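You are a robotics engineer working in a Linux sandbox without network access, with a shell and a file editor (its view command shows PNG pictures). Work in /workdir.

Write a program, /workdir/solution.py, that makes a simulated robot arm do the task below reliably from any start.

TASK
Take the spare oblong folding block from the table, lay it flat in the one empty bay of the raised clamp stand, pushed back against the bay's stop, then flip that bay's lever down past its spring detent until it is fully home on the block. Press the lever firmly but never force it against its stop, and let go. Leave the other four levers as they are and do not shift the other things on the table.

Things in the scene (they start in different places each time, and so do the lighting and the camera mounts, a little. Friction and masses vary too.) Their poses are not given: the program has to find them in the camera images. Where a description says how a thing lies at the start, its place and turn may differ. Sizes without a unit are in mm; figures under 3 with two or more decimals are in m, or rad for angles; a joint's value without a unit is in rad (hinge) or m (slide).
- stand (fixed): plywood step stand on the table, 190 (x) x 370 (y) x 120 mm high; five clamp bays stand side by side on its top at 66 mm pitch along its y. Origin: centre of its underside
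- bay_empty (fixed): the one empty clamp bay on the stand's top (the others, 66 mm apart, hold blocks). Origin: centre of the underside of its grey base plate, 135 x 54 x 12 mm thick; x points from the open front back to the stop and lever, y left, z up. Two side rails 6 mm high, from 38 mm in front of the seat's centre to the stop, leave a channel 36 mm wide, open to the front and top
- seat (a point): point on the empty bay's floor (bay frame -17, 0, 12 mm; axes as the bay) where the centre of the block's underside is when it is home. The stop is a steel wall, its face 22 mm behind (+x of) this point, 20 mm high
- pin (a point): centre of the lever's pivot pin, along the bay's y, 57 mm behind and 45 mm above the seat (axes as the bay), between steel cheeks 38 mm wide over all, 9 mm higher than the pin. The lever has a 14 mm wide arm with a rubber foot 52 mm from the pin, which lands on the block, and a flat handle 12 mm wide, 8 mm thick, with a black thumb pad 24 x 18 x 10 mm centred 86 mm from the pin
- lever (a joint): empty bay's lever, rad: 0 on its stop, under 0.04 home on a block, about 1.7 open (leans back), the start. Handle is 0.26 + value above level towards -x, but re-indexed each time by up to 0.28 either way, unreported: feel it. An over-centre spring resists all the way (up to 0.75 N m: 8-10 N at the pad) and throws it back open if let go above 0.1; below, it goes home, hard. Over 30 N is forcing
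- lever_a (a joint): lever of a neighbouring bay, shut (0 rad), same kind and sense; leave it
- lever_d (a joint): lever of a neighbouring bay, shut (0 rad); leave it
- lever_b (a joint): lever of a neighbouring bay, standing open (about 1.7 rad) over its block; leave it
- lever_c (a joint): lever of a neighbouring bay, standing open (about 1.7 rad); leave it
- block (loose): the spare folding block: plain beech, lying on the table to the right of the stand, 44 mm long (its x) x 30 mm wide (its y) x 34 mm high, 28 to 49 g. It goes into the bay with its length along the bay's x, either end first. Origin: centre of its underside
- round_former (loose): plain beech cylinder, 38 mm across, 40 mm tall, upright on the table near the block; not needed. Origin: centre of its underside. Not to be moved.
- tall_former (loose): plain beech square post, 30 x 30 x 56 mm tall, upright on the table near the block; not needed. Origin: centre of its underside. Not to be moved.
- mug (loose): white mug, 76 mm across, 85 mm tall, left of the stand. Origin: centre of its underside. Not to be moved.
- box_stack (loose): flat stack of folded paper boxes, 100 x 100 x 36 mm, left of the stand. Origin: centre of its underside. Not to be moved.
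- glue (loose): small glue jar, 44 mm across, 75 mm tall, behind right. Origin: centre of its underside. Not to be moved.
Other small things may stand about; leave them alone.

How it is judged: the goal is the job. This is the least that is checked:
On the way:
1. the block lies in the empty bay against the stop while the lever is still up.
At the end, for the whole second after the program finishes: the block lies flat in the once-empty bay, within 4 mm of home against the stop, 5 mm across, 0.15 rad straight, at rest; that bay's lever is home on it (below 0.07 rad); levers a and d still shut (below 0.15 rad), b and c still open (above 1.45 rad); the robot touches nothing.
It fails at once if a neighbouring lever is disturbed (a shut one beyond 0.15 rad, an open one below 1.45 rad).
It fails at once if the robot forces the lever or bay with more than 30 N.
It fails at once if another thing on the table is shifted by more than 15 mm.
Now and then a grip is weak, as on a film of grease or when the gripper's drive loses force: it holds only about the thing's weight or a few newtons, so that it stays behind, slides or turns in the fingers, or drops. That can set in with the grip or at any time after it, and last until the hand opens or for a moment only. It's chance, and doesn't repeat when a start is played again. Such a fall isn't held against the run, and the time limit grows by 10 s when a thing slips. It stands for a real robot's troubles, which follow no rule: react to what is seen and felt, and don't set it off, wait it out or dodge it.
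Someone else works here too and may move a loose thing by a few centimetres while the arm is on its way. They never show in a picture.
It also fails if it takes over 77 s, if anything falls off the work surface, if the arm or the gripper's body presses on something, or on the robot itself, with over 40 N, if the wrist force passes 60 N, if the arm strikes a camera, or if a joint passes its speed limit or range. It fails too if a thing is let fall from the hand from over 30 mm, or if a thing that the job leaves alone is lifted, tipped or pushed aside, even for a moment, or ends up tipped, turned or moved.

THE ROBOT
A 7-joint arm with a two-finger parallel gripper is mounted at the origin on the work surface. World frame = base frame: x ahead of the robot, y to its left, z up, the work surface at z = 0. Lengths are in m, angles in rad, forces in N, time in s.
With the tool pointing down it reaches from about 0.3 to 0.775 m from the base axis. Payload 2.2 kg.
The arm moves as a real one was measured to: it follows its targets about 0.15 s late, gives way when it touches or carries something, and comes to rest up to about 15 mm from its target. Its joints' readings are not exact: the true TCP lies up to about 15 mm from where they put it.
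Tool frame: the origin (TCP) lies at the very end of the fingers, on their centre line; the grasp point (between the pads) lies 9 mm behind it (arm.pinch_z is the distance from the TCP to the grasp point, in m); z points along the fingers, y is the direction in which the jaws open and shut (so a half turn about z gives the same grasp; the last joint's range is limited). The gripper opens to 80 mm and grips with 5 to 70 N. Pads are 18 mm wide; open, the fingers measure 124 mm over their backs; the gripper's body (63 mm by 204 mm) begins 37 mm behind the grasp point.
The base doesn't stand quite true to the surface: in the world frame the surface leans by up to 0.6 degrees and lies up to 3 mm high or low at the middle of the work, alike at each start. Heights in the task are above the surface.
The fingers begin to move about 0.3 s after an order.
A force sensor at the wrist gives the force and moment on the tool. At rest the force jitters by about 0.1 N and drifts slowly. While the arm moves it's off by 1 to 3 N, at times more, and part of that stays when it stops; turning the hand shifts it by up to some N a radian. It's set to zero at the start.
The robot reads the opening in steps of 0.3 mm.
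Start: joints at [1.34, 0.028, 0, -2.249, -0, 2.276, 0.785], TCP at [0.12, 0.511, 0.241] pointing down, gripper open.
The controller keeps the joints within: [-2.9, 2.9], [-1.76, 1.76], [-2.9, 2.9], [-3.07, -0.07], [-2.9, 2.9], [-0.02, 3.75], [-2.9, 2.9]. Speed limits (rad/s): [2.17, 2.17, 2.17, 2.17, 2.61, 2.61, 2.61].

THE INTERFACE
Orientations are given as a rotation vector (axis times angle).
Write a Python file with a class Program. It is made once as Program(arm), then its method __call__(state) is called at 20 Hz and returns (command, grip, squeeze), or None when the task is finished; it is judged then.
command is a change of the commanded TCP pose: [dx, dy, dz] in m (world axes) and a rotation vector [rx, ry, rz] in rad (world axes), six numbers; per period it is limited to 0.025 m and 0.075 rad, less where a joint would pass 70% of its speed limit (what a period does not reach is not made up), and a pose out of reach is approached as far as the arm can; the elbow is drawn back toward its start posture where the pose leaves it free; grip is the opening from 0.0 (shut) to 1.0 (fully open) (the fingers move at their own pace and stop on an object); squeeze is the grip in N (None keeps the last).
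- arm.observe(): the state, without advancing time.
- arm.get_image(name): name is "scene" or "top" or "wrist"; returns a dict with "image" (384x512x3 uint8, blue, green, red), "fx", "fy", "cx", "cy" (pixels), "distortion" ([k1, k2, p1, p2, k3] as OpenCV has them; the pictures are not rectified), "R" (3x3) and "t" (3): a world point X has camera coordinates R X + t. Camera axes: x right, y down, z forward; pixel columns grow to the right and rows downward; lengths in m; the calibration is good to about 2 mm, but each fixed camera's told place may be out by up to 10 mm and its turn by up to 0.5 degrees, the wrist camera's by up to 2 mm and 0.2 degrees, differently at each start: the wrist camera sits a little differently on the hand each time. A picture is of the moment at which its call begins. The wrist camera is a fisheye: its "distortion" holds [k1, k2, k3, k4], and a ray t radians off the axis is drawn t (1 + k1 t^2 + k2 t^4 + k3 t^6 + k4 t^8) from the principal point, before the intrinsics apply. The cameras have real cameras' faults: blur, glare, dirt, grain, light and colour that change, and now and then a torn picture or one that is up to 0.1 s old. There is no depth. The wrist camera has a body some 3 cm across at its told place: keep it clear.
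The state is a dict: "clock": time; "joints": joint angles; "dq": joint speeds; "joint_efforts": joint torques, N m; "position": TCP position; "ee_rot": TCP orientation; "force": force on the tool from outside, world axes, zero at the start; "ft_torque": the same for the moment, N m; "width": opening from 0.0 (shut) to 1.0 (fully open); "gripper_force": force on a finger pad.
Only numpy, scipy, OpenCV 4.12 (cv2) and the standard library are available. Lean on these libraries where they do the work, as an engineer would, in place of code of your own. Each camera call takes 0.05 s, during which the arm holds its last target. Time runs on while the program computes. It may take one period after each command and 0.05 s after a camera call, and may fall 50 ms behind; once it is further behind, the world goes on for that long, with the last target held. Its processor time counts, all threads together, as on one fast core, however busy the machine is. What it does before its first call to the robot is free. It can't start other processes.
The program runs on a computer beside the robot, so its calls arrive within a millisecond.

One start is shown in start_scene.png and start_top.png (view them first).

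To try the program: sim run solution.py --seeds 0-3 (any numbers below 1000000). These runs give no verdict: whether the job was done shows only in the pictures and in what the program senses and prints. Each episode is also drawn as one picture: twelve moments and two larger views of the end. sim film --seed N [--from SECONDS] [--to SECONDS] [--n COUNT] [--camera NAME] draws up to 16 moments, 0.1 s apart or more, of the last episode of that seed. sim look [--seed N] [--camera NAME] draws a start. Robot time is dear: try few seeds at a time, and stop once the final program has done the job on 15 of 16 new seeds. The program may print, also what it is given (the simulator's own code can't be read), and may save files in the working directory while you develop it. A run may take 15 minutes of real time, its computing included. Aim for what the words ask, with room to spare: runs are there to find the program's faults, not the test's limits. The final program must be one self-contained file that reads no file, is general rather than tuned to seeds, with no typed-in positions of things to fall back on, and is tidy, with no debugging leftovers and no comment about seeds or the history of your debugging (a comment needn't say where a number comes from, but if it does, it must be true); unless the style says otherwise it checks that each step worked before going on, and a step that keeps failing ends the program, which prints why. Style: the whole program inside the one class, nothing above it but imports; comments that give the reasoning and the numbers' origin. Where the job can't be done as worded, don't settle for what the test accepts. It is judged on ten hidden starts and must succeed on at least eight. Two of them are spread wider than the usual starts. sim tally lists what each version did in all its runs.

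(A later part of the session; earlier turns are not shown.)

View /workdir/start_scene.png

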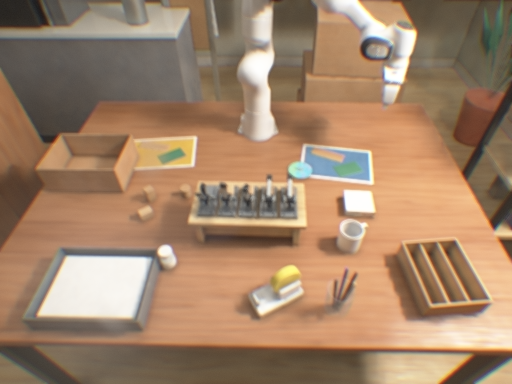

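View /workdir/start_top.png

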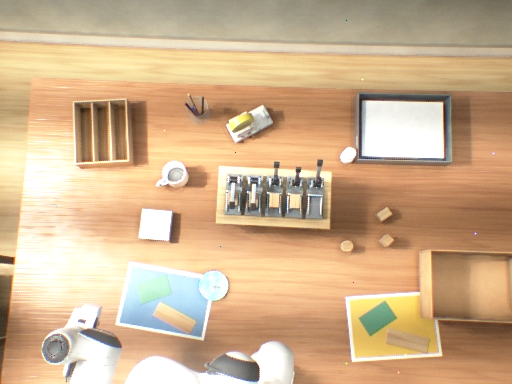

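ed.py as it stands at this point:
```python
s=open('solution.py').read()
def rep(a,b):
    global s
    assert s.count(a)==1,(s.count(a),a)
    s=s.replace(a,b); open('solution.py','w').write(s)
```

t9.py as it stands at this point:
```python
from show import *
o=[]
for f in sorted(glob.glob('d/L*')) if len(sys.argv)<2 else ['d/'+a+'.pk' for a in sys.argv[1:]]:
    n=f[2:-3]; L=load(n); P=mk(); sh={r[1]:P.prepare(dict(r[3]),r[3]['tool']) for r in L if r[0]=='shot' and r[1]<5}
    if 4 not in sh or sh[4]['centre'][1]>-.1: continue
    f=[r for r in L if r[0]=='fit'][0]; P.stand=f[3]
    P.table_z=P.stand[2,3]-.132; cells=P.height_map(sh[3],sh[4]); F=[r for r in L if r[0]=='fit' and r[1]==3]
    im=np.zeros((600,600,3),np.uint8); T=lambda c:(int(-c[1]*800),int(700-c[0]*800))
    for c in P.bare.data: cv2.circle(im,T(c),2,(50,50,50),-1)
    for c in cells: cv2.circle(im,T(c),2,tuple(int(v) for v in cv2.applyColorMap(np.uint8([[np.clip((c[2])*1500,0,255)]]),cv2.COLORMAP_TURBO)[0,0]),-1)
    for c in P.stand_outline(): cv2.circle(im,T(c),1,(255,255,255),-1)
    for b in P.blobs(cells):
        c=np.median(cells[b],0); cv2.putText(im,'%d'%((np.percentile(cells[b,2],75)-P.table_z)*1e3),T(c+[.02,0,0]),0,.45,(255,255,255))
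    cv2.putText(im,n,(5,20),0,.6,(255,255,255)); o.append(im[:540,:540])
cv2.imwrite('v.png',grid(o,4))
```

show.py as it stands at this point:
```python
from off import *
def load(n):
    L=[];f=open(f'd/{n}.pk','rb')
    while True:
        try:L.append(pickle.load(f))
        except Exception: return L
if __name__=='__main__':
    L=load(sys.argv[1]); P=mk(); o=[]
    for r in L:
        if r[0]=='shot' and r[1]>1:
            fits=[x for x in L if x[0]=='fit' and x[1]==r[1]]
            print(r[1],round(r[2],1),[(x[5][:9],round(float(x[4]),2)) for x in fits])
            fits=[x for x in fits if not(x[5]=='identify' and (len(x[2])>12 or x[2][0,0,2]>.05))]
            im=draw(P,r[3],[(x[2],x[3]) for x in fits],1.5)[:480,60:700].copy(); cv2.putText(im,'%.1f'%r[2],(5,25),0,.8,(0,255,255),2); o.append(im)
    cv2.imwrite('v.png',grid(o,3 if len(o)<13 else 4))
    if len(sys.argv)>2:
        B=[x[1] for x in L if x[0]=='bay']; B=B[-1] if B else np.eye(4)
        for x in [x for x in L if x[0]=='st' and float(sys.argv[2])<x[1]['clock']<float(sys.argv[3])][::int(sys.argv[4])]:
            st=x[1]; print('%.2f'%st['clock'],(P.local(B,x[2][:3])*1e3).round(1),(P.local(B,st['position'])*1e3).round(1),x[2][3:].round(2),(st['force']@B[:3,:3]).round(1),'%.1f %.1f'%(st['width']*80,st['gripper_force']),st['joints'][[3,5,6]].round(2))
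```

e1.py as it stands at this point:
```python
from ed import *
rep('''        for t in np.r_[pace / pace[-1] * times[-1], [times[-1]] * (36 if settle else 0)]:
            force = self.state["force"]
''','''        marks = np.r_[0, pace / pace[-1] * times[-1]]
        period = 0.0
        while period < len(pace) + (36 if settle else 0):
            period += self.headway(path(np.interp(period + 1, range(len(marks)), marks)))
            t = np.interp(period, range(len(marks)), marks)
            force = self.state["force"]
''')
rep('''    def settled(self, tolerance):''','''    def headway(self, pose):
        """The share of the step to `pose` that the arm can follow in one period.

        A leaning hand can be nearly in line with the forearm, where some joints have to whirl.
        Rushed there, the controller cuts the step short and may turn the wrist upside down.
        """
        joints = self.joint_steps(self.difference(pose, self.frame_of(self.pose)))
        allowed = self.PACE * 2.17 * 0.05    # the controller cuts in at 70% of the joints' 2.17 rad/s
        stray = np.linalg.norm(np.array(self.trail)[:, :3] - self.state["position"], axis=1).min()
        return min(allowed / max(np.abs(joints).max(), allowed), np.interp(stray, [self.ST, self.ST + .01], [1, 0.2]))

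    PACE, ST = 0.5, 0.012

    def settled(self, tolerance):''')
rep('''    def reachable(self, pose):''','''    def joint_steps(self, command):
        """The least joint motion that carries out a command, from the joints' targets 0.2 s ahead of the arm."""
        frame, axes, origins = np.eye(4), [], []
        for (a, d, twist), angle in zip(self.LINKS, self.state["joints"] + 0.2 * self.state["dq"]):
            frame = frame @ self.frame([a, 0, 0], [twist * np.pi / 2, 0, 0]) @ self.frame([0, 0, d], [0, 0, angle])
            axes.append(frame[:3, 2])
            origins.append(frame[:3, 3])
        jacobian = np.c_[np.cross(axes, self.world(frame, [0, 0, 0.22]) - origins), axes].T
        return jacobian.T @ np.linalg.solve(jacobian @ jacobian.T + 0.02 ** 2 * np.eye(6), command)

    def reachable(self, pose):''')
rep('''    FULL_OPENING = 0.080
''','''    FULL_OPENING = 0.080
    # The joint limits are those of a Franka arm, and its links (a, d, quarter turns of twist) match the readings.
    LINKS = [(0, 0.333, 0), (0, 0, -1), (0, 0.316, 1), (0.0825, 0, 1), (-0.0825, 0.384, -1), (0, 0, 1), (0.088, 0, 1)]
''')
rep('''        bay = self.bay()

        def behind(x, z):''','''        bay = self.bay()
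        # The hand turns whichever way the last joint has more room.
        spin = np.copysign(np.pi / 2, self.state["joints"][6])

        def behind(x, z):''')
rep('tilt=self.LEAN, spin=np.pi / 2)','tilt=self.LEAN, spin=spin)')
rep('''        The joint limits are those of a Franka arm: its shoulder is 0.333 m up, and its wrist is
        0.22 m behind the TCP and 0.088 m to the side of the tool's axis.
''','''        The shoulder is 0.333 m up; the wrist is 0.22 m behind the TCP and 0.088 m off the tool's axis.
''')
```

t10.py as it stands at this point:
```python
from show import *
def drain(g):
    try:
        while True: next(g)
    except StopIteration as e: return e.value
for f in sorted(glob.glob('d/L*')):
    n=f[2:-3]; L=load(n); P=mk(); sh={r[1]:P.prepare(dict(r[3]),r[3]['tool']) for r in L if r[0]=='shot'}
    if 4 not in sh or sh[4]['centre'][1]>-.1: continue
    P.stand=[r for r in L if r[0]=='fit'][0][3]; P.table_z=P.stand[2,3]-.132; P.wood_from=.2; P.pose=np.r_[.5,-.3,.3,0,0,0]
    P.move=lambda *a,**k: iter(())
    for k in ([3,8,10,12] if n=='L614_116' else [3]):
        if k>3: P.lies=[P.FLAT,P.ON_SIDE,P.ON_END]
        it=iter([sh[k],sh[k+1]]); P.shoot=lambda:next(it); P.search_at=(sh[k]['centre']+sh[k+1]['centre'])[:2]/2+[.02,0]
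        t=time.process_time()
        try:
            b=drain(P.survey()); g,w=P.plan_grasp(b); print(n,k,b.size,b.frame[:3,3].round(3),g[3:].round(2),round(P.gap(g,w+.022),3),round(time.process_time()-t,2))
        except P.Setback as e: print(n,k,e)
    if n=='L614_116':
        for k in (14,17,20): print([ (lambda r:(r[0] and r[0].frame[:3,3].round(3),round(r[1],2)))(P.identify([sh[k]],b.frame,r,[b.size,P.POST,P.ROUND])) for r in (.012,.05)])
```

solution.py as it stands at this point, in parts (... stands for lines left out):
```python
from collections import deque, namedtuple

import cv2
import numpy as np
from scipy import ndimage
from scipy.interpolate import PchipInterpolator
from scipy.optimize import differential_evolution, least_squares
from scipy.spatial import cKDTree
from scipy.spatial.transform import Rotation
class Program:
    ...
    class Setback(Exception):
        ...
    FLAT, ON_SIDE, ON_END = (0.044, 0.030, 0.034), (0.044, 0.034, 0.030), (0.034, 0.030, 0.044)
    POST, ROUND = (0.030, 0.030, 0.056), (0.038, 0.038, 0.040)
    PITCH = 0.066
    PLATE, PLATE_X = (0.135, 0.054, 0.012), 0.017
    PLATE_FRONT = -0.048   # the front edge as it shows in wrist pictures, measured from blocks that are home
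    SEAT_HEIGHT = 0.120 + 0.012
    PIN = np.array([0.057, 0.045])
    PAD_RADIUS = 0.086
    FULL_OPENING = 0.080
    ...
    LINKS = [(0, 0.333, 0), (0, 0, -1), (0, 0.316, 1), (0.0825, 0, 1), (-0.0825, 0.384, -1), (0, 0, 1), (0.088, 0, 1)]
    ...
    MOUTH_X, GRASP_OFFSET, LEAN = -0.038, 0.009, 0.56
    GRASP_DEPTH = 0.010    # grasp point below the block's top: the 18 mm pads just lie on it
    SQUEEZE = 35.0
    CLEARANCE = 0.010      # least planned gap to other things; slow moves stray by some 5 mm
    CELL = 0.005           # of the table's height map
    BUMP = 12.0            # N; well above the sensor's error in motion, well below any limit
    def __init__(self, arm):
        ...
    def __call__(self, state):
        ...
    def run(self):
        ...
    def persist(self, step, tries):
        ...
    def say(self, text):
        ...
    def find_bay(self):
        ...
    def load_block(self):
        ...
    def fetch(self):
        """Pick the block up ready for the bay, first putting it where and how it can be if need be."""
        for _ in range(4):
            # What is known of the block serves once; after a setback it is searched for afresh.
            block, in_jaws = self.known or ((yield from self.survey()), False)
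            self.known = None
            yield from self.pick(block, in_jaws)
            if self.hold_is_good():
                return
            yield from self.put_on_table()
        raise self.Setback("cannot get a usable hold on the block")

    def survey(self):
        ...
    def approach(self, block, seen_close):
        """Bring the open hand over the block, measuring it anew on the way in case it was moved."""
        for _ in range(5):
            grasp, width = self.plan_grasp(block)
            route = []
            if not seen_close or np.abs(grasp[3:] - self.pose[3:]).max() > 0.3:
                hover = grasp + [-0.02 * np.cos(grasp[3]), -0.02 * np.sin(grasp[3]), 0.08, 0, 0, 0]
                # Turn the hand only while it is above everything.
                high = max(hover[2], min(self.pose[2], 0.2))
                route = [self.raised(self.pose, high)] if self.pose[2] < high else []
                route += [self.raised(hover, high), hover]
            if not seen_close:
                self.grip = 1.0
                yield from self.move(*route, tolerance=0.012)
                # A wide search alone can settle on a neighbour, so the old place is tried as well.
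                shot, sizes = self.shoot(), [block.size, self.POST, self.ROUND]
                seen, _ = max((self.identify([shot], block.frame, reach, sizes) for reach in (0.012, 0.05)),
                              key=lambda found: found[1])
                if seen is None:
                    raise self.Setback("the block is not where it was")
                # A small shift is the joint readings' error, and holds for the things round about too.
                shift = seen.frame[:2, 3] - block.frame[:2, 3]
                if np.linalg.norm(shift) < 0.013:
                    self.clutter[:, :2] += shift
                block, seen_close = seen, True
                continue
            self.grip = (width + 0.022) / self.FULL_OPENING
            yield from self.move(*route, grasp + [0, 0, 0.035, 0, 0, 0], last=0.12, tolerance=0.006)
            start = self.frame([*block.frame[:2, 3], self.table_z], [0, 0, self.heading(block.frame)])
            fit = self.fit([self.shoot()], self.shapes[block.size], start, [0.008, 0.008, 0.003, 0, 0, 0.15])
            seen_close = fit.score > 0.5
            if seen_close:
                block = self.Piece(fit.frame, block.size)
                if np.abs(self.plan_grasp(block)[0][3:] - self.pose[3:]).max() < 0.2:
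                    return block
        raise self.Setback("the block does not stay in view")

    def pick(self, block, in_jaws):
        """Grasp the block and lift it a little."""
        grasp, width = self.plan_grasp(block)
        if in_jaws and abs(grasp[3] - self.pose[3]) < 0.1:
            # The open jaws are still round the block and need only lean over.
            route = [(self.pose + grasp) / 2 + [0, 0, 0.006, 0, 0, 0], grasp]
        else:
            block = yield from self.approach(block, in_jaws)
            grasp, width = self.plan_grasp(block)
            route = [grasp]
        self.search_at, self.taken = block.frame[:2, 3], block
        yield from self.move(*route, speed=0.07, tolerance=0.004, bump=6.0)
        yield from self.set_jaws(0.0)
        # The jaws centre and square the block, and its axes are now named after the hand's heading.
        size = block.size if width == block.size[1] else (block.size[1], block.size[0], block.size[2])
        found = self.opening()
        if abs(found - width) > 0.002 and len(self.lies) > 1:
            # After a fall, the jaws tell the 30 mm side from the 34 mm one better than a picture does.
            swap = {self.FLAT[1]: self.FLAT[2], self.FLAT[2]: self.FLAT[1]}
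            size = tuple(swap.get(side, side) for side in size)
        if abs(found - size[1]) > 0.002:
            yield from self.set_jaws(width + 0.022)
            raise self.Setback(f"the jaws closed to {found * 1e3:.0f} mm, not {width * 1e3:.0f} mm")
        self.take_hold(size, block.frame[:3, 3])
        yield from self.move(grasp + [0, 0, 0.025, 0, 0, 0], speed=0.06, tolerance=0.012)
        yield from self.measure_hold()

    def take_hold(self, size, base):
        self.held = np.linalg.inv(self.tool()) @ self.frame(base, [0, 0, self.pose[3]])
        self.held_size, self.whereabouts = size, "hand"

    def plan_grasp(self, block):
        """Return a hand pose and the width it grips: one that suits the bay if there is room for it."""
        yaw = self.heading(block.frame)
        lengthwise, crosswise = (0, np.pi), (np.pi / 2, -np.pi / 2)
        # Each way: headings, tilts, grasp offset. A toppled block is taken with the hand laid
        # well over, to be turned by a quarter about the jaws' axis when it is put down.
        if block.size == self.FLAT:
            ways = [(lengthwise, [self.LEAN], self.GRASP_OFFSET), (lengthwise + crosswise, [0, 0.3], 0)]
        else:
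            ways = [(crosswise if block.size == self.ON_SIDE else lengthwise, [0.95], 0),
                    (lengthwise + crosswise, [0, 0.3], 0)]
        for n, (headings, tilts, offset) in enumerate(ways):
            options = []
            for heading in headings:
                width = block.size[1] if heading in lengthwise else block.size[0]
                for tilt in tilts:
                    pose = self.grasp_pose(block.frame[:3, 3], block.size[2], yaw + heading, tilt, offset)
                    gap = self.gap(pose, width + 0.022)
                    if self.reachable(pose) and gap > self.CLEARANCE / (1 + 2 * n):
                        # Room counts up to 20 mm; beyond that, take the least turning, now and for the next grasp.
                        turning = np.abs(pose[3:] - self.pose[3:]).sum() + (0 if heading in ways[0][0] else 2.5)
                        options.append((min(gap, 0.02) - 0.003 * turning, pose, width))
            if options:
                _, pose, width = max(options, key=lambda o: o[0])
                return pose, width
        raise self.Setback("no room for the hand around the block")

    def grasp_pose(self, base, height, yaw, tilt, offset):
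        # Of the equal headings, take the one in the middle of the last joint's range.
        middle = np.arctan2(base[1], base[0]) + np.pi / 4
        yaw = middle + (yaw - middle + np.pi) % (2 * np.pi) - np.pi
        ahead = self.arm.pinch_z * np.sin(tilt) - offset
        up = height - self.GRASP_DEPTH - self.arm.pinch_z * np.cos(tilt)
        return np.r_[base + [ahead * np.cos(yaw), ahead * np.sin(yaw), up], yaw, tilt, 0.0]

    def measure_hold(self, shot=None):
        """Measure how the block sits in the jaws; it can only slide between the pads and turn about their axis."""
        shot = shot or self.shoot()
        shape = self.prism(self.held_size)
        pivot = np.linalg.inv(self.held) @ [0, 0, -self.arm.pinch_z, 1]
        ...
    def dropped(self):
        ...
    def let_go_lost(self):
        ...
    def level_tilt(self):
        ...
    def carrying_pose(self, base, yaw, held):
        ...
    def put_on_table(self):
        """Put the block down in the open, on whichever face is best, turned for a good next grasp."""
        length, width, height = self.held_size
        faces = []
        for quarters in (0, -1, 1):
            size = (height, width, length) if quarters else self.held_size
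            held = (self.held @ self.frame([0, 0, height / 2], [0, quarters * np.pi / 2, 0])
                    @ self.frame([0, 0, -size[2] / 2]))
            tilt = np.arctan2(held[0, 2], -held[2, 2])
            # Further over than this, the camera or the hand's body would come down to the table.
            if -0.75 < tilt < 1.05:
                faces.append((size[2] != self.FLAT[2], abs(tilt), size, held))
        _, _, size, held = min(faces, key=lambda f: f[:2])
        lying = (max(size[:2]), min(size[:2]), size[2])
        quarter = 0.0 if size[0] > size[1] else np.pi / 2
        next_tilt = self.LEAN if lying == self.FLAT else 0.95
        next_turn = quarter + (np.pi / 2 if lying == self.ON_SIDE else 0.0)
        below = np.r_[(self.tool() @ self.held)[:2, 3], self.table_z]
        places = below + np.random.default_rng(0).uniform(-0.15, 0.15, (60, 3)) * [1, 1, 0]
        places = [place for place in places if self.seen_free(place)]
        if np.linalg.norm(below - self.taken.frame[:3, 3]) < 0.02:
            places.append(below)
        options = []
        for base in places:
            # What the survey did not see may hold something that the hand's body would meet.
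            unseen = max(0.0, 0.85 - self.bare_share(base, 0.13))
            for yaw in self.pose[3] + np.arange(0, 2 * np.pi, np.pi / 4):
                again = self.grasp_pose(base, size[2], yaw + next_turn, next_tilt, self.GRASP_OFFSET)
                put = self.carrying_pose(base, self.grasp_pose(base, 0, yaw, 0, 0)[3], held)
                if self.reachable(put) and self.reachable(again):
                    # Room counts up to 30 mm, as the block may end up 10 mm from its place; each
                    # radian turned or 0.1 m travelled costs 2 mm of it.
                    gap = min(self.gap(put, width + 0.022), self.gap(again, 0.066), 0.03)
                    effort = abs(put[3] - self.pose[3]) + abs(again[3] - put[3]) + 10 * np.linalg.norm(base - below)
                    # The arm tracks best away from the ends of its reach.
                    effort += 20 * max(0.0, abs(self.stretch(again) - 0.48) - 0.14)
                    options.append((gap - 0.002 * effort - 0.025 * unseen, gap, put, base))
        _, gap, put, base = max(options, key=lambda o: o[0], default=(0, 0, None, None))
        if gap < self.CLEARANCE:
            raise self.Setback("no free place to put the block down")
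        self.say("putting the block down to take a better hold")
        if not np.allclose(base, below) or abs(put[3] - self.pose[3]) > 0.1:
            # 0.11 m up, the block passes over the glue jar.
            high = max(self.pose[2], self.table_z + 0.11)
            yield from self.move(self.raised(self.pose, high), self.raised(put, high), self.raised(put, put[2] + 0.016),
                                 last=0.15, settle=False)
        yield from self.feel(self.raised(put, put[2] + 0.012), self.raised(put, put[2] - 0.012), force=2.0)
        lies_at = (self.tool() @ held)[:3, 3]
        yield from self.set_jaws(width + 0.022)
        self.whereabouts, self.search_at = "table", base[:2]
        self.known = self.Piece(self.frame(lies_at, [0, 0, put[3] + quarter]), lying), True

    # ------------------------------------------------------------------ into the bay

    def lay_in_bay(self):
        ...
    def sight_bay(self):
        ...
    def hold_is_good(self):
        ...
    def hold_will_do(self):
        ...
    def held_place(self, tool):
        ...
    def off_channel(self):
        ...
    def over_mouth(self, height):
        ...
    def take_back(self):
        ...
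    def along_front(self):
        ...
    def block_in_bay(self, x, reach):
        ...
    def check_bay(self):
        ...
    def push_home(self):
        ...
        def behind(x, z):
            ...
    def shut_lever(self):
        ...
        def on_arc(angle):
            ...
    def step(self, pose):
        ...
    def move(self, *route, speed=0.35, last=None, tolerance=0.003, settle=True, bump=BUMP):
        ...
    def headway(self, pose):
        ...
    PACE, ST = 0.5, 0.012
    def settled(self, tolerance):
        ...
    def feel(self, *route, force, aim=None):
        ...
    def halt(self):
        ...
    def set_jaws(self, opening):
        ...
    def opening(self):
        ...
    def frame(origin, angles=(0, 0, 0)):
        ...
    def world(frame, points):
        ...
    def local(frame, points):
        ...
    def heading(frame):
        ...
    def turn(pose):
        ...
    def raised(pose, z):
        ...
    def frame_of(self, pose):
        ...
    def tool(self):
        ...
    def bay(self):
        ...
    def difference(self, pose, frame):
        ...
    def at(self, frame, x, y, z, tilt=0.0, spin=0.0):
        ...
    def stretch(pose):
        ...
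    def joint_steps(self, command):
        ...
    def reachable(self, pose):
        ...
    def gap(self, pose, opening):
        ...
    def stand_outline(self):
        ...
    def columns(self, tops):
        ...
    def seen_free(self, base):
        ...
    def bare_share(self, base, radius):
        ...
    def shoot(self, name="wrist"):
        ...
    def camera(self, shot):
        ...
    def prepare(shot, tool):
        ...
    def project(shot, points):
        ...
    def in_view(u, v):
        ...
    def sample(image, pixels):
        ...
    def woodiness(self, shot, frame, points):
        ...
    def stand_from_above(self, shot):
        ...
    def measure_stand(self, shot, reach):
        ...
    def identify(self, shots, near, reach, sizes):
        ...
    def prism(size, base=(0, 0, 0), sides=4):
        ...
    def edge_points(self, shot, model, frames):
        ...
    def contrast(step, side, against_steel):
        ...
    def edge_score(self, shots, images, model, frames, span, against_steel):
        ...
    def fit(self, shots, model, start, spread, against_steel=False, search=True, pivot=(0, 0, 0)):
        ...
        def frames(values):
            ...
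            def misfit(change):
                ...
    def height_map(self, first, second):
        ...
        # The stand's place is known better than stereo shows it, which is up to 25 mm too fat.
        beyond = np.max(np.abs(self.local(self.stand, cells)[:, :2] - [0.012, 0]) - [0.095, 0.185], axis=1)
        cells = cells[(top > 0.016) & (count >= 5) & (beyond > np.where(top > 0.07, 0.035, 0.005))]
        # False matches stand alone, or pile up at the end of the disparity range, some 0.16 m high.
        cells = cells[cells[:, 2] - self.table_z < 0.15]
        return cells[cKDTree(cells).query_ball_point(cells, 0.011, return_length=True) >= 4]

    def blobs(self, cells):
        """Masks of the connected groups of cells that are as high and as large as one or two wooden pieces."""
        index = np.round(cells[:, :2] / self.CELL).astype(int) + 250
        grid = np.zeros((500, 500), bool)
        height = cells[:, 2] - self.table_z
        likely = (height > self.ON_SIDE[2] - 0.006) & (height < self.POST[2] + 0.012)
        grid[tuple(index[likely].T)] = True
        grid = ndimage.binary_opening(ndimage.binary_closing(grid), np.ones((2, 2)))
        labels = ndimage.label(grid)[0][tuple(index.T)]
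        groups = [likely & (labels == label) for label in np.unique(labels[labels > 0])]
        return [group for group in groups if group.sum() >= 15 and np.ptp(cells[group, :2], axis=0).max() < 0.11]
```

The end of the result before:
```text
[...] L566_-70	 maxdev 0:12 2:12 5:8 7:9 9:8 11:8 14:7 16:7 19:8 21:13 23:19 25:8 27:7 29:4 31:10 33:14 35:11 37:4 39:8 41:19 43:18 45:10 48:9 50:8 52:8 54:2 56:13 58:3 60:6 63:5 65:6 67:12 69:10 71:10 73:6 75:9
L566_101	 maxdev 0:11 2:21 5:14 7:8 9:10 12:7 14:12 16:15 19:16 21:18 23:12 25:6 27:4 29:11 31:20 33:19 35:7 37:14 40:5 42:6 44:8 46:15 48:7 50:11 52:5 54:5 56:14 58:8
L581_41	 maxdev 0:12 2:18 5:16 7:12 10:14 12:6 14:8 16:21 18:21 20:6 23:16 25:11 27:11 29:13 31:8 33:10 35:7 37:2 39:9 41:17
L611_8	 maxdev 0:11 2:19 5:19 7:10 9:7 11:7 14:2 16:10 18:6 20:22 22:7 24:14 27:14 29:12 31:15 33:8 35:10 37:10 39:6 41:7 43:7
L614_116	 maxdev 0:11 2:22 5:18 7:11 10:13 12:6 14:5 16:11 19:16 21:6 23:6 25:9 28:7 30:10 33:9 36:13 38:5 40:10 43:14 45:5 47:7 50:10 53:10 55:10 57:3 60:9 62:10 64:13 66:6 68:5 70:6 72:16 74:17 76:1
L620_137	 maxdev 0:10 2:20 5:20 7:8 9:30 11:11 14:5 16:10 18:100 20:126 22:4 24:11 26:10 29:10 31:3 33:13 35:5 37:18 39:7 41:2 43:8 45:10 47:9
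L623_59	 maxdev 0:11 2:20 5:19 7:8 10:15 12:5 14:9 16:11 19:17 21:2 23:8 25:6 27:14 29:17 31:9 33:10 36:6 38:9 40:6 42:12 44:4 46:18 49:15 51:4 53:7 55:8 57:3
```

```bash
cd /workdir && cat > e1.py <<'EOF'
from ed import *
rep('''        allowed = self.PACE * 2.17 * 0.05    # the controller cuts in at 70% of the joints' 2.17 rad/s
''','''        allowed = 0.45 * 2.17 * 0.05    # the controller cuts in at 70% of the joints' 2.17 rad/s
''')
rep('[self.ST, self.ST + .01]','[0.012, 0.022]')
rep('''    PACE, ST = 0.5, 0.012

''','')
EOF
python e1.py; python t9.py L440_-85 L491_14; cp v.png a.png; python show.py L440_-85; cp v.png b.png; python show.py L491_14; python -c "
import cv2,numpy as np
a,b,c=[cv2.imread(f) for f in('a.png','b.png','v.png')]
W=1920;p=lambda i:np.pad(i[:,:W],((0,0),(0,max(0,W-i.shape[1])),(0,0)))
cv2.imwrite('v.png',np.vstack([p(a),p(b),p(c)]))"
```

View /workdir/v.png

```text
2 3.6 [('measure_s', 0.61)]
3 7.3 [('identify', 0.33), ('identify', 0.32), ('identify', 0.7), ('identify', 0.63), ('identify', 0.54), ('identify', 0.67)]
4 9.2 []
5 12.9 [('identify', 0.4), ('identify', 0.37), ('identify', 0.35), ('identify', 0.66), ('identify', 0.37), ('identify', 0.42)]
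6 16.7 [('identify', 0.54), ('identify', 0.67)]
7 18.6 []
2 3.9 [('measure_s', 0.46)]
3 6.5 [('identify', 0.72), ('identify', 0.56), ('identify', 0.64), ('identify', 0.76)]
4 8.1 []
5 12.6 [('identify', 0.41), ('identify', 0.35), ('identify', 0.29), ('identify', 0.76), ('identify', 0.54), ('identify', 0.46)]
6 17.3 [('identify', 0.56), ('identify', 0.52), ('identify', 0.64), ('identify', 0.76), ('identify', 0.68), ('identify', 0.57)]
7 19.2 []
```

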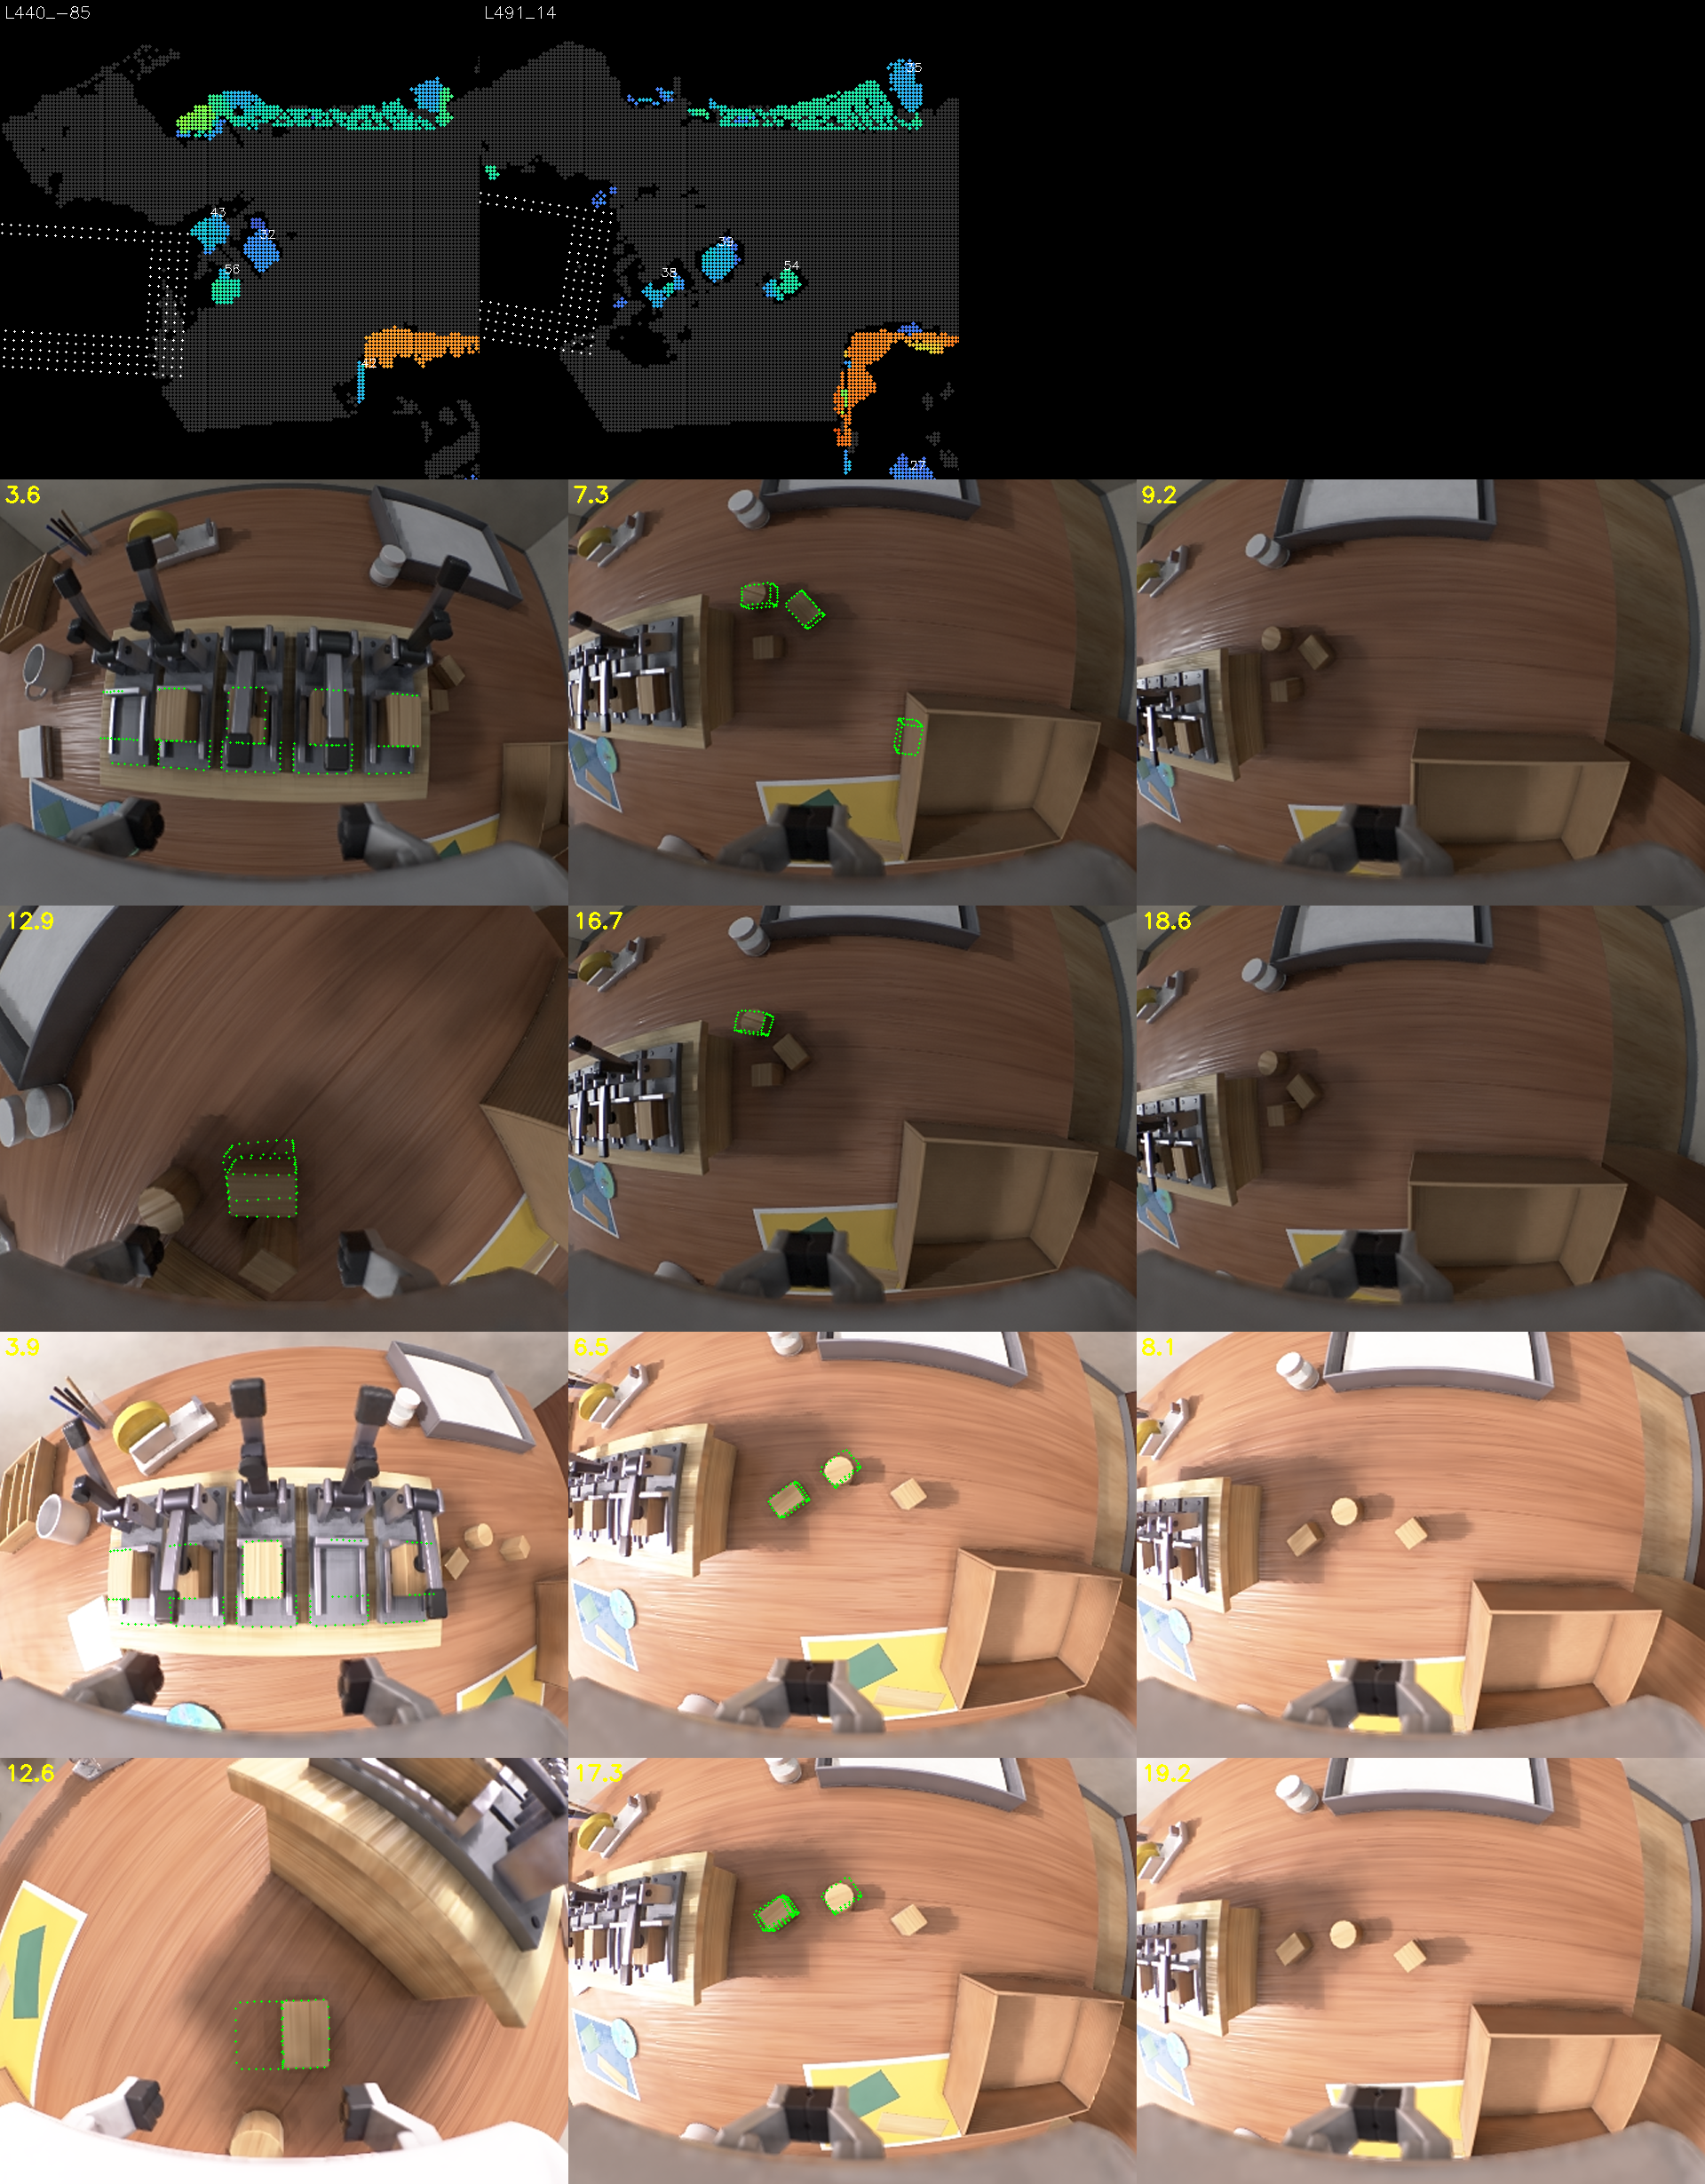

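```bash
cd /workdir && cat > e1.py <<'EOF'
from ed import *
rep('''            yield from self.pick(block, in_jaws)
            if self.hold_is_good():
                return
            yield from self.put_on_table()
''','''            yield from self.pick(block, in_jaws)
            if self.whereabouts == "hand":
                if self.hold_is_good():
                    return
                yield from self.put_on_table()
''')
rep('''                block, seen_close = seen, True
                continue
''','''                block, seen_close = seen, True
                continue
            if not width:
                self.grip = 0.0
                yield from self.move(*route, grasp + [0, 0, 0.025, 0, 0, 0], last=0.12, tolerance=0.006)
                return block
''')
rep('''        """Grasp the block and lift it a little."""
        grasp, width = self.plan_grasp(block)
        if in_jaws and abs''','''        """Grasp the block and lift it a little, or else draw it to where it can be grasped."""
        grasp, width = self.plan_grasp(block)
        if in_jaws and width and abs''')
rep('''            route = [grasp]
        self.search_at, self.taken = block.frame[:2, 3], block
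''','''            route = [grasp]
        self.search_at, self.taken = block.frame[:2, 3], block
        if not width:
            return (yield from self.draw_clear(block, grasp))
''')
rep('''                if np.abs(self.plan_grasp(block)[0][3:] - self.pose[3:]).max() < 0.2:
''','''                grasp, width = self.plan_grasp(block)
                if width and np.abs(grasp[3:] - self.pose[3:]).max() < 0.2:
''')
rep('''    def take_hold(self, size, base):''','''    def draw_clear(self, block, press):
        """Draw a hemmed-in block into the open with the shut fingertips pressed on its top."""
        base, yaw = block.frame[:3, 3], self.heading(block.frame)
        near = self.clutter[np.linalg.norm(self.clutter - base, axis=1) < 0.2]
        near = self.local(block.frame, near[near[:, 2] < base[2] + 0.045])[:, :2]
        options = []
        for angle, far in product(np.arange(16) * np.pi / 8, (0.04, 0.07, 0.10, 0.13)):
            shift = far * np.array([np.cos(angle), np.sin(angle), 0, 0, 0, 0])
            # The block must move away from its neighbours at once, and keep away from them.
            track = np.arange(0.01, far + 0.001, 0.01)[:, None, None] * [np.cos(angle - yaw), np.sin(angle - yaw)]
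            passing = (np.abs(near - track) - np.array(block.size[:2]) / 2).max(axis=2).min(axis=1, initial=0.02)
            hand = min(self.gap(press + shift * part, 0.0) for part in (0.3, 0.6, 1.0))
            if hand > 0.003 and self.reachable(press + shift) and self.seen_free(base + shift[:3]):
                # Best is a place where the hand can lean as the bay needs it.
                leaning = [self.grasp_pose(base + shift[:3], block.size[2], yaw + turn, self.LEAN, self.GRASP_OFFSET)
                           for turn in (0, np.pi)]
                room = max([self.gap(pose, 0.052) for pose in leaning if self.reachable(pose)], default=0.0)
                options.append((2 * passing.min() + min(hand, 0.015) + min(room, 0.025) - 0.05 * far, shift))
        if not options:
            raise self.Setback("no free way to draw the block out")
        self.say("drawing the block into the open")
        shift = max(options, key=lambda o: o[0])[1]
        rest = self.state["force"][2]
        if not (yield from self.feel(press + [0, 0, 0.01, 0, 0, 0], press - [0, 0, 0.01, 0, 0, 0], force=3.0)):
            raise self.Setback("the fingers do not meet the block's top")
        # 6 N is many times the block's weight, so the rubber pads keep their grip. It moves at 40 mm/s.
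        periods = int(np.linalg.norm(shift) / 0.002)
        for period in range(-4, periods + 5):
            rise = np.clip(0.00008 * (self.state["force"][2] - rest - 6.0), -0.0003, 0.001)
            yield from self.step(self.pose + (0 <= period < periods) * shift / periods + [0, 0, rise, 0, 0, 0])
        yield from self.move(self.pose + [0, 0, 0.03, 0, 0, 0], settle=False, bump=np.inf)
        self.known = self.Piece(self.frame(base + shift[:3], [0, 0, yaw]), block.size), False

    def take_hold(self, size, base):''')
rep('from collections import deque, namedtuple\n','from collections import deque, namedtuple\nfrom itertools import product\n')
old=s[s.index('    def plan_grasp'):s.index('    def grasp_pose')]
rep(old,'''    def plan_grasp(self, block):
        """Return a hand pose and the width it grips: one that suits the bay if there is room for it.

        Where there is room for no grasp, the width is zero and the fingertips stand on the block.
        """
        base, yaw = block.frame[:3, 3], self.heading(block.frame)
        lengthwise, crosswise = (0, np.pi), (np.pi / 2, -np.pi / 2)
        # Each way: headings, tilts, grasp offset, least gap. A toppled block is taken with the hand
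        # laid well over, to be turned by a quarter about the jaws' axis when it is put down.
        if block.size == self.FLAT:
            best = (lengthwise, [self.LEAN], self.GRASP_OFFSET, self.CLEARANCE)
        else:
            best = (crosswise if block.size == self.ON_SIDE else lengthwise, [0.95], 0, self.CLEARANCE)
        upright = (lengthwise + crosswise, [0, 0.3], 0, 0.006)
        on_top = (np.arange(16) * np.pi / 8, [0, 0.3, -0.3], 0, 0.003)
        for way in (best, upright, on_top):
            headings, tilts, offset, least = way
            options = []
            for heading, tilt in product(headings, tilts):
                pose = self.grasp_pose(base, block.size[2], yaw + heading, tilt, offset)
                width = block.size[1] if heading in lengthwise else block.size[0]
                # Room counts up to 20 mm; beyond that, take the least turning, now and for the next grasp.
                turning = np.abs(pose[3:] - self.pose[3:]).sum()
                if way is on_top:
                    pose[:3], width, turning = base + [0, 0, block.size[2]], 0.0, turning + 5 * abs(tilt)
                elif heading not in best[0]:
                    turning += 2.5
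                gap = self.gap(pose, width and width + 0.022)
                if gap > least and self.reachable(pose):
                    options.append((min(gap, 0.02) - 0.003 * turning, pose, width))
            if options:
                return max(options, key=lambda o: o[0])[1:]
        raise self.Setback("no room for the hand around the block")

''')
rep('''self.raised(put, put[2] + 0.016),
                                 last=0.15, settle=False)
        yield from self.feel(self.raised(put, put[2] + 0.012), self.raised(put, put[2] - 0.012), force=2.0)
        lies_at = (self.tool() @ held)[:3, 3]
''','''self.raised(put, put[2] + 0.016),
                                 last=0.15, tolerance=0.012)
        # The sensor's own error can pass for a touch, so one that comes too high is felt for again.
        for _ in range(3):
            yield from self.feel(self.raised(put, min(self.pose[2], put[2] + 0.012)), self.raised(put, put[2] - 0.012),
                                 force=2.0)
            lies_at = (self.tool() @ held)[:3, 3]
            if lies_at[2] < self.table_z + 0.008:
                break
''')
old=s[s.index('    def blobs'):]
rep(old,'''    def blobs(self, cells):
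        """Masks of the connected groups of cells that are as high and as large as one or two wooden pieces."""
        index = np.round(cells[:, :2] / self.CELL).astype(int) + 250
        height = cells[:, 2] - self.table_z
        groups = []
        # The post's top has a layer of its own, which parts it from a block close by.
        for low, high in ((0.024, 0.050), (0.048, 0.068)):
            layer = (height > low) & (height < high)
            grid = np.zeros((500, 500), bool)
            grid[tuple(index[layer].T)] = True
            grid = ndimage.binary_opening(ndimage.binary_closing(grid), np.ones((2, 2)))
            labels = ndimage.label(grid)[0][tuple(index.T)] * layer
            groups += [labels == label for label in np.unique(labels[labels > 0])]
        return [group for group in groups if group.sum() >= 15 and np.ptp(cells[group, :2], axis=0).max() < 0.11]
''')
EOF
python e1.py
python - <<'EOF'
s=open('t10.py').read()
s=s.replace("[3,8,10,12] if n=='L614_116' else [3]","[3,8,10,12] if n=='L614_116' else [3,6] if n in('L440_-85','L491_14') else [3]").replace("if k>3:","if k>7:")
s=s.replace("round(P.gap(g,w+.022),3),","w,round(P.gap(g,w and w+.022),3),")
s=s.replace("        except P.Setback","""            if not w:
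                P.state={'force':np.zeros(3),'clock':0}; P.pose=g.copy()
                def fl(*a,**k): return True; yield
                P.feel=fl; P.step=lambda p:iter(()); drain(P.draw_clear(b,g)); b=P.known[0]; g,w=P.plan_grasp(b); print('   ->',b.frame[:3,3].round(3),g[3:].round(2),w,P.gap(g,w+.022),round(time.process_time()-t,2))
        except P.Setback""")
open('t10.py','w').write(s)
EOF
python t10.py
```

```text
L440_-85 3 (0.044, 0.03, 0.034) [ 0.522 -0.372  0.003] [-0.88  0.    0.  ] 0.044 0.008 1.49
L440_-85 6 (0.044, 0.03, 0.034) [ 0.501 -0.356  0.003] [-0.9 -0.3  0. ] 0.0 0.021 1.18
[  0.0 s] drawing the block into the open
   -> [ 0.528 -0.421  0.003] [0.67 0.56 0.  ] 0.03 0.014049645046285487 1.32
L452_-28 3 (0.044, 0.03, 0.034) [ 0.465 -0.37   0.005] [0.26 0.56 0.  ] 0.03 0.025 1.14
L461_128 3 (0.044, 0.03, 0.034) [ 0.548 -0.174  0.003] [-1.32  0.    0.  ] 0.03 0.029 1.16
L476_182 3 (0.044, 0.03, 0.034) [ 0.528 -0.273  0.005] [-2.11  0.56  0.  ] 0.03 0.037 1.13
L485_-34 3 (0.044, 0.03, 0.034) [ 0.546 -0.343  0.003] [-0.42  0.    0.  ] 0.044 0.018 1.01
L488_167 3 (0.044, 0.03, 0.034) [ 0.419 -0.428  0.004] [0.52 0.   0.  ] 0.03 0.026 1.34
L491_14 3 (0.044, 0.03, 0.034) [ 0.47  -0.265  0.003] [2.13 0.3  0.  ] 0.03 0.019 1.22
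L491_14 6 (0.044, 0.03, 0.034) [ 0.491 -0.25   0.003] [-1.79  0.    0.  ] 0.0 0.019 1.62
[  0.0 s] drawing the block into the open
   -> [ 0.399 -0.341  0.003] [-1.    0.56  0.  ] 0.03 0.02692223541982453 1.74
L530_-10 3 (0.044, 0.03, 0.034) [ 0.549 -0.304  0.   ] [1.21 0.56 0.  ] 0.03 0.027 1.17
L551_182 3 (0.044, 0.03, 0.034) [ 0.593 -0.392  0.005] [-0.04  0.    0.  ] 0.044 0.044 1.51
L557_203 3 (0.044, 0.03, 0.034) [ 0.433 -0.287  0.005] [-1.38  0.56  0.  ] 0.03 0.058 0.99
L566_-7 3 (0.044, 0.03, 0.034) [ 0.383 -0.354  0.001] [0.65 0.   0.  ] 0.044 0.022 1.14
L566_-70 3 (0.044, 0.03, 0.034) [ 0.381 -0.426  0.003] [1.8 0.  0. ] 0.044 0.036 1.14
L566_101 3 (0.044, 0.03, 0.034) [ 0.531 -0.404  0.005] [-0.81  0.    0.  ] 0.044 0.029 1.14
L581_41 3 (0.044, 0.03, 0.034) [ 0.457 -0.229  0.006] [0.37 0.56 0.  ] 0.03 0.014 1.17
L611_8 3 (0.044, 0.03, 0.034) [ 0.489 -0.277  0.002] [1.23 0.   0.  ] 0.03 0.03 1.42
L614_116 3 (0.044, 0.03, 0.034) [ 0.61  -0.23   0.004] [0.02 0.56 0.  ] 0.03 0.026 1.31
L614_116 8 (0.044, 0.03, 0.034) [ 0.396 -0.115  0.007] [-1.5   0.56  0.  ] 0.03 0.02 1.48
L614_116 10 (0.044, 0.03, 0.034) [ 0.396 -0.114  0.007] [-1.47  0.56  0.  ] 0.03 0.018 1.21
L614_116 12 (0.044, 0.034, 0.03) [ 0.395 -0.114  0.004] [0.06 0.   0.  ] 0.044 0.04 1.23
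[(array([ 0.398, -0.111,  0.004]), np.float64(0.62)), (array([ 0.398, -0.111,  0.004]), np.float64(0.62))]
[(array([ 0.398, -0.111,  0.004]), np.float64(0.62)), (array([ 0.358, -0.16 ,  0.007]), np.float64(0.53))]
[(array([ 0.398, -0.111,  0.004]), np.float64(0.64)), (None, 0.0)]
L620_137 3 (0.044, 0.03, 0.034) [ 0.476 -0.203  0.005] [-0.34  0.56  0.  ] 0.03 0.072 1.16
L623_59 3 (0.044, 0.03, 0.034) [ 0.457 -0.186  0.005] [0.35 0.   0.  ] 0.03 0.016 1.15
```

```bash
cd /workdir && sim run dev.py --seeds 20-23
```

```text
seed 20: stopped at 77.00 s: out of time (77.0 s, 4.55 s of it while the program computed)
  peaks (forces smoothed over 0.04 s; joint_speed as a share of its limit): {'wrist_N': 7.75, 'joint_speed': 0.43}; upsets: ['block was moved 26 mm at 10.9 s']
  printed:
    log L440_-85
    [  3.7 s] the empty bay is number 1 from the left
    [  9.2 s] plan (0.044, 0.03, 0.034) [ 0.522 -0.372  0.003] [-0.886  0.     0.   ] gap 0.008
    [ 13.0 s] plan (0.044, 0.03, 0.034) [ 0.505 -0.352  0.006] [-0.885 -0.3    0.   ] gap 0.022
    [ 15.2 s] drawing the block into the open
    [ 16.6 s] feel True tcp [  80.644 -408.26   -93.083]
    [ 20.1 s] plan (0.044, 0.03, 0.034) [ 0.543 -0.444  0.006] [0.686 0.56  0.   ] gap 0.023
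    [ 24.1 s] the block is not where it was; trying again
    [ 29.8 s] plan (0.044, 0.03, 0.034) [ 0.499 -0.373  0.003] [-0.963  0.     0.   ] gap 0.009
    [ 33.8 s] plan (0.044, 0.03, 0.034) [ 0.505 -0.369  0.003] [-0.967  0.     0.   ] gap 0.009
    [ 35.8 s] plan (0.044, 0.03, 0.034) [ 0.504 -0.366  0.003] [2.15 0.3  0.  ] gap 0.011
    [ 41.8 s] plan (0.044, 0.03, 0.034) [ 0.502 -0.368  0.002] [2.189 0.3   0.   ] gap 0.014
    [ 46.0 s] held [-4.661 -0.127 12.192] tilt 0.290 w 0.0436
    [ 46.0 s] putting the block down to take a better hold
    [ 53.0 s] feel True tcp [ 167.146 -498.147 -116.611]
    [ 53.7 s] plan (0.044, 0.03, 0.034) [ 0.587 -0.446  0.005] [0.619 0.56  0.   ] gap 0.042
    [ 58.4 s] plan (0.044, 0.03, 0.034) [ 0.583 -0.447  0.001] [0.61 0.56 0.  ] gap 0.040
    [ 61.7 s] the jaws closed to 34 mm, not 30 mm; trying again
    [ 67.8 s] plan (0.044, 0.03, 0.034) [ 0.581 -0.454  0.003] [0.585 0.56  0.   ] gap 0.050
    [ 70.8 s] the block is not where it was; trying again
    [ 76.6 s] plan (0.044, 0.03, 0.034) [ 0.581 -0.454  0.003] [0.59 0.56 0.  ] gap 0.049
seed 21: ran (53.6 s, 2.1 s of it while the program computed)
  peaks (forces smoothed over 0.04 s; joint_speed as a share of its limit): {'wrist_N': 12.98, 'joint_speed': 0.65}
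  printed:
    log L530_140
    [  3.4 s] the empty bay is number 5 from the left
    [  7.7 s] plan (0.044, 0.03, 0.034) [ 0.439 -0.447  0.006] [0.341 0.    0.   ] gap 0.027
    [ 11.0 s] plan (0.044, 0.03, 0.034) [ 0.443 -0.443  0.004] [0.351 0.    0.   ] gap 0.027
    [ 13.2 s] plan (0.044, 0.03, 0.034) [ 0.443 -0.442  0.005] [0.329 0.    0.   ] gap 0.026
    [ 17.0 s] held [-2.521 -1.738 14.707] tilt 0.057 w 0.0296
    [ 17.0 s] putting the block down to take a better hold
    [ 21.3 s] feel True tcp [  -0.366 -474.733 -115.232]
    [ 22.0 s] plan (0.044, 0.03, 0.034) [ 0.576 -0.479  0.008] [0.329 0.56  0.   ] gap 0.035
    [ 26.3 s] held [-7.866 -1.264 22.779] tilt 0.574 w 0.0296
    [ 31.0 s] held [-8.428 -1.232 24.172] tilt 0.574 w 0.0296
    [ 31.0 s] sight [-39.294  -2.047  20.669]
    [ 32.7 s] feel True tcp [-44.122  -1.776  22.705]
    [ 32.9 s] held [-8.464 -1.201 24.247] tilt 0.573 w 0.0296
    [ 32.9 s] sight [-38.169  -0.152  -2.102]
    [ 39.8 s] feel True tcp [-33.286  -0.164  13.947]
    [ 43.4 s] in bay (0.044, 0.03, 0.034) [ 0.539 -3.715  0.   ] 0.033
    [ 43.4 s] the block is home (+0.5 mm along, -3.7 mm across, +0.03 rad)
    [ 52.3 s] done: the block is home and the lever is shut on it
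seed 22: ran (61.69 s, 1.84 s of it while the program computed)
  peaks (forces smoothed over 0.04 s; joint_speed as a share of its limit): {'wrist_N': 14.09, 'joint_speed': 0.7}
  printed:
    log L485_-34
    [  3.6 s] the empty bay is number 1 from the left
    [  7.8 s] plan (0.044, 0.03, 0.034) [ 0.546 -0.343  0.003] [-0.432  0.     0.   ] gap 0.017
    [ 11.2 s] plan (0.044, 0.03, 0.034) [ 0.549 -0.338  0.004] [-0.437  0.     0.   ] gap 0.017
    [ 13.2 s] plan (0.044, 0.03, 0.034) [ 0.549 -0.338  0.004] [-0.425  0.     0.   ] gap 0.018
    [ 17.1 s] held [-2.371 -0.548 14.489] tilt -0.003 w 0.0436
    [ 17.1 s] putting the block down to take a better hold
    [ 21.0 s] feel True tcp [  93.833 -506.526 -115.178]
    [ 21.7 s] plan (0.044, 0.03, 0.034) [ 0.587 -0.405  0.006] [1.146 0.56  0.   ] gap 0.025
    [ 26.4 s] plan (0.044, 0.03, 0.034) [ 0.585 -0.407  0.003] [1.164 0.56  0.   ] gap 0.025
    [ 30.9 s] held [-3.143 -0.79  15.759] tilt 0.561 w 0.0296
    [ 37.3 s] held [-3.094 -0.363 14.776] tilt 0.561 w 0.0296
    [ 37.3 s] sight [-37.368  -3.452  27.492]
    [ 39.8 s] feel True tcp [-43.699  -1.045   9.572]
    [ 39.9 s] held [-3.236 -0.399 14.791] tilt 0.561 w 0.0296
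    [ 39.9 s] sight [-35.967   0.624  -0.489]
    [ 46.7 s] feel True tcp [-32.904   0.382  13.472]
    [ 50.4 s] in bay (0.044, 0.03, 0.034) [-0.617  1.813  0.   ] 0.003
    [ 50.4 s] the block is home (-0.6 mm along, +1.8 mm across, +0.00 rad)
    [ 60.4 s] done: the block is home and the lever is shut on it
seed 23: ran (60.89 s, 2.29 s of it while the program computed)
  peaks (forces smoothed over 0.04 s; joint_speed as a share of its limit): {'wrist_N': 13.55, 'joint_speed': 0.7}; upsets: ['block was moved 27 mm at 10.3 s']
  printed:
    log L491_14
    [  3.9 s] the empty bay is number 4 from the left
    [  8.1 s] plan (0.044, 0.03, 0.034) [ 0.47  -0.264  0.002] [2.133 0.3   0.   ] gap 0.018
    [ 13.0 s] plan (0.044, 0.03, 0.034) [ 0.494 -0.249  0.006] [1.387 0.3   0.   ] gap 0.019
    [ 16.0 s] drawing the block into the open
    [ 17.5 s] feel True tcp [  45.79  -194.596  -97.015]
    [ 21.7 s] plan (0.044, 0.03, 0.034) [ 0.374 -0.298  0.006] [2.173 0.56  0.   ] gap 0.026
    [ 24.1 s] plan (0.044, 0.03, 0.034) [ 0.373 -0.298  0.005] [2.161 0.56  0.   ] gap 0.025
    [ 26.4 s] plan (0.044, 0.03, 0.034) [ 0.374 -0.297  0.005] [2.159 0.56  0.   ] gap 0.025
    [ 30.6 s] held [-1.756 -0.193 15.745] tilt 0.551 w 0.0296
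    [ 36.5 s] held [-1.977 -0.252 15.413] tilt 0.550 w 0.0296
    [ 36.5 s] sight [-39.369  -4.029  20.966]
    [ 38.2 s] feel True tcp [-42.823  -1.14   11.881]
    [ 38.4 s] held [-1.959 -0.201 15.072] tilt 0.550 w 0.0296
    [ 38.4 s] sight [-35.724  -0.836  -1.521]
    [ 45.3 s] feel True tcp [-31.761  -0.721  14.011]
    [ 49.4 s] in bay (0.044, 0.03, 0.034) [-0.374 -2.777  0.   ] 0.003
    [ 49.4 s] the block is home (-0.4 mm along, -2.8 mm across, +0.00 rad)
    [ 59.6 s] done: the block is home and the lever is shut on it
seed 20 drawn, picture: /workdir/pics/film_59_20.png
seed 21 drawn, picture: /workdir/pics/film_59_21.png
seed 22 drawn, picture: /workdir/pics/film_59_22.png
seed 23 drawn, picture: /workdir/pics/film_59_23.png
4 run
```

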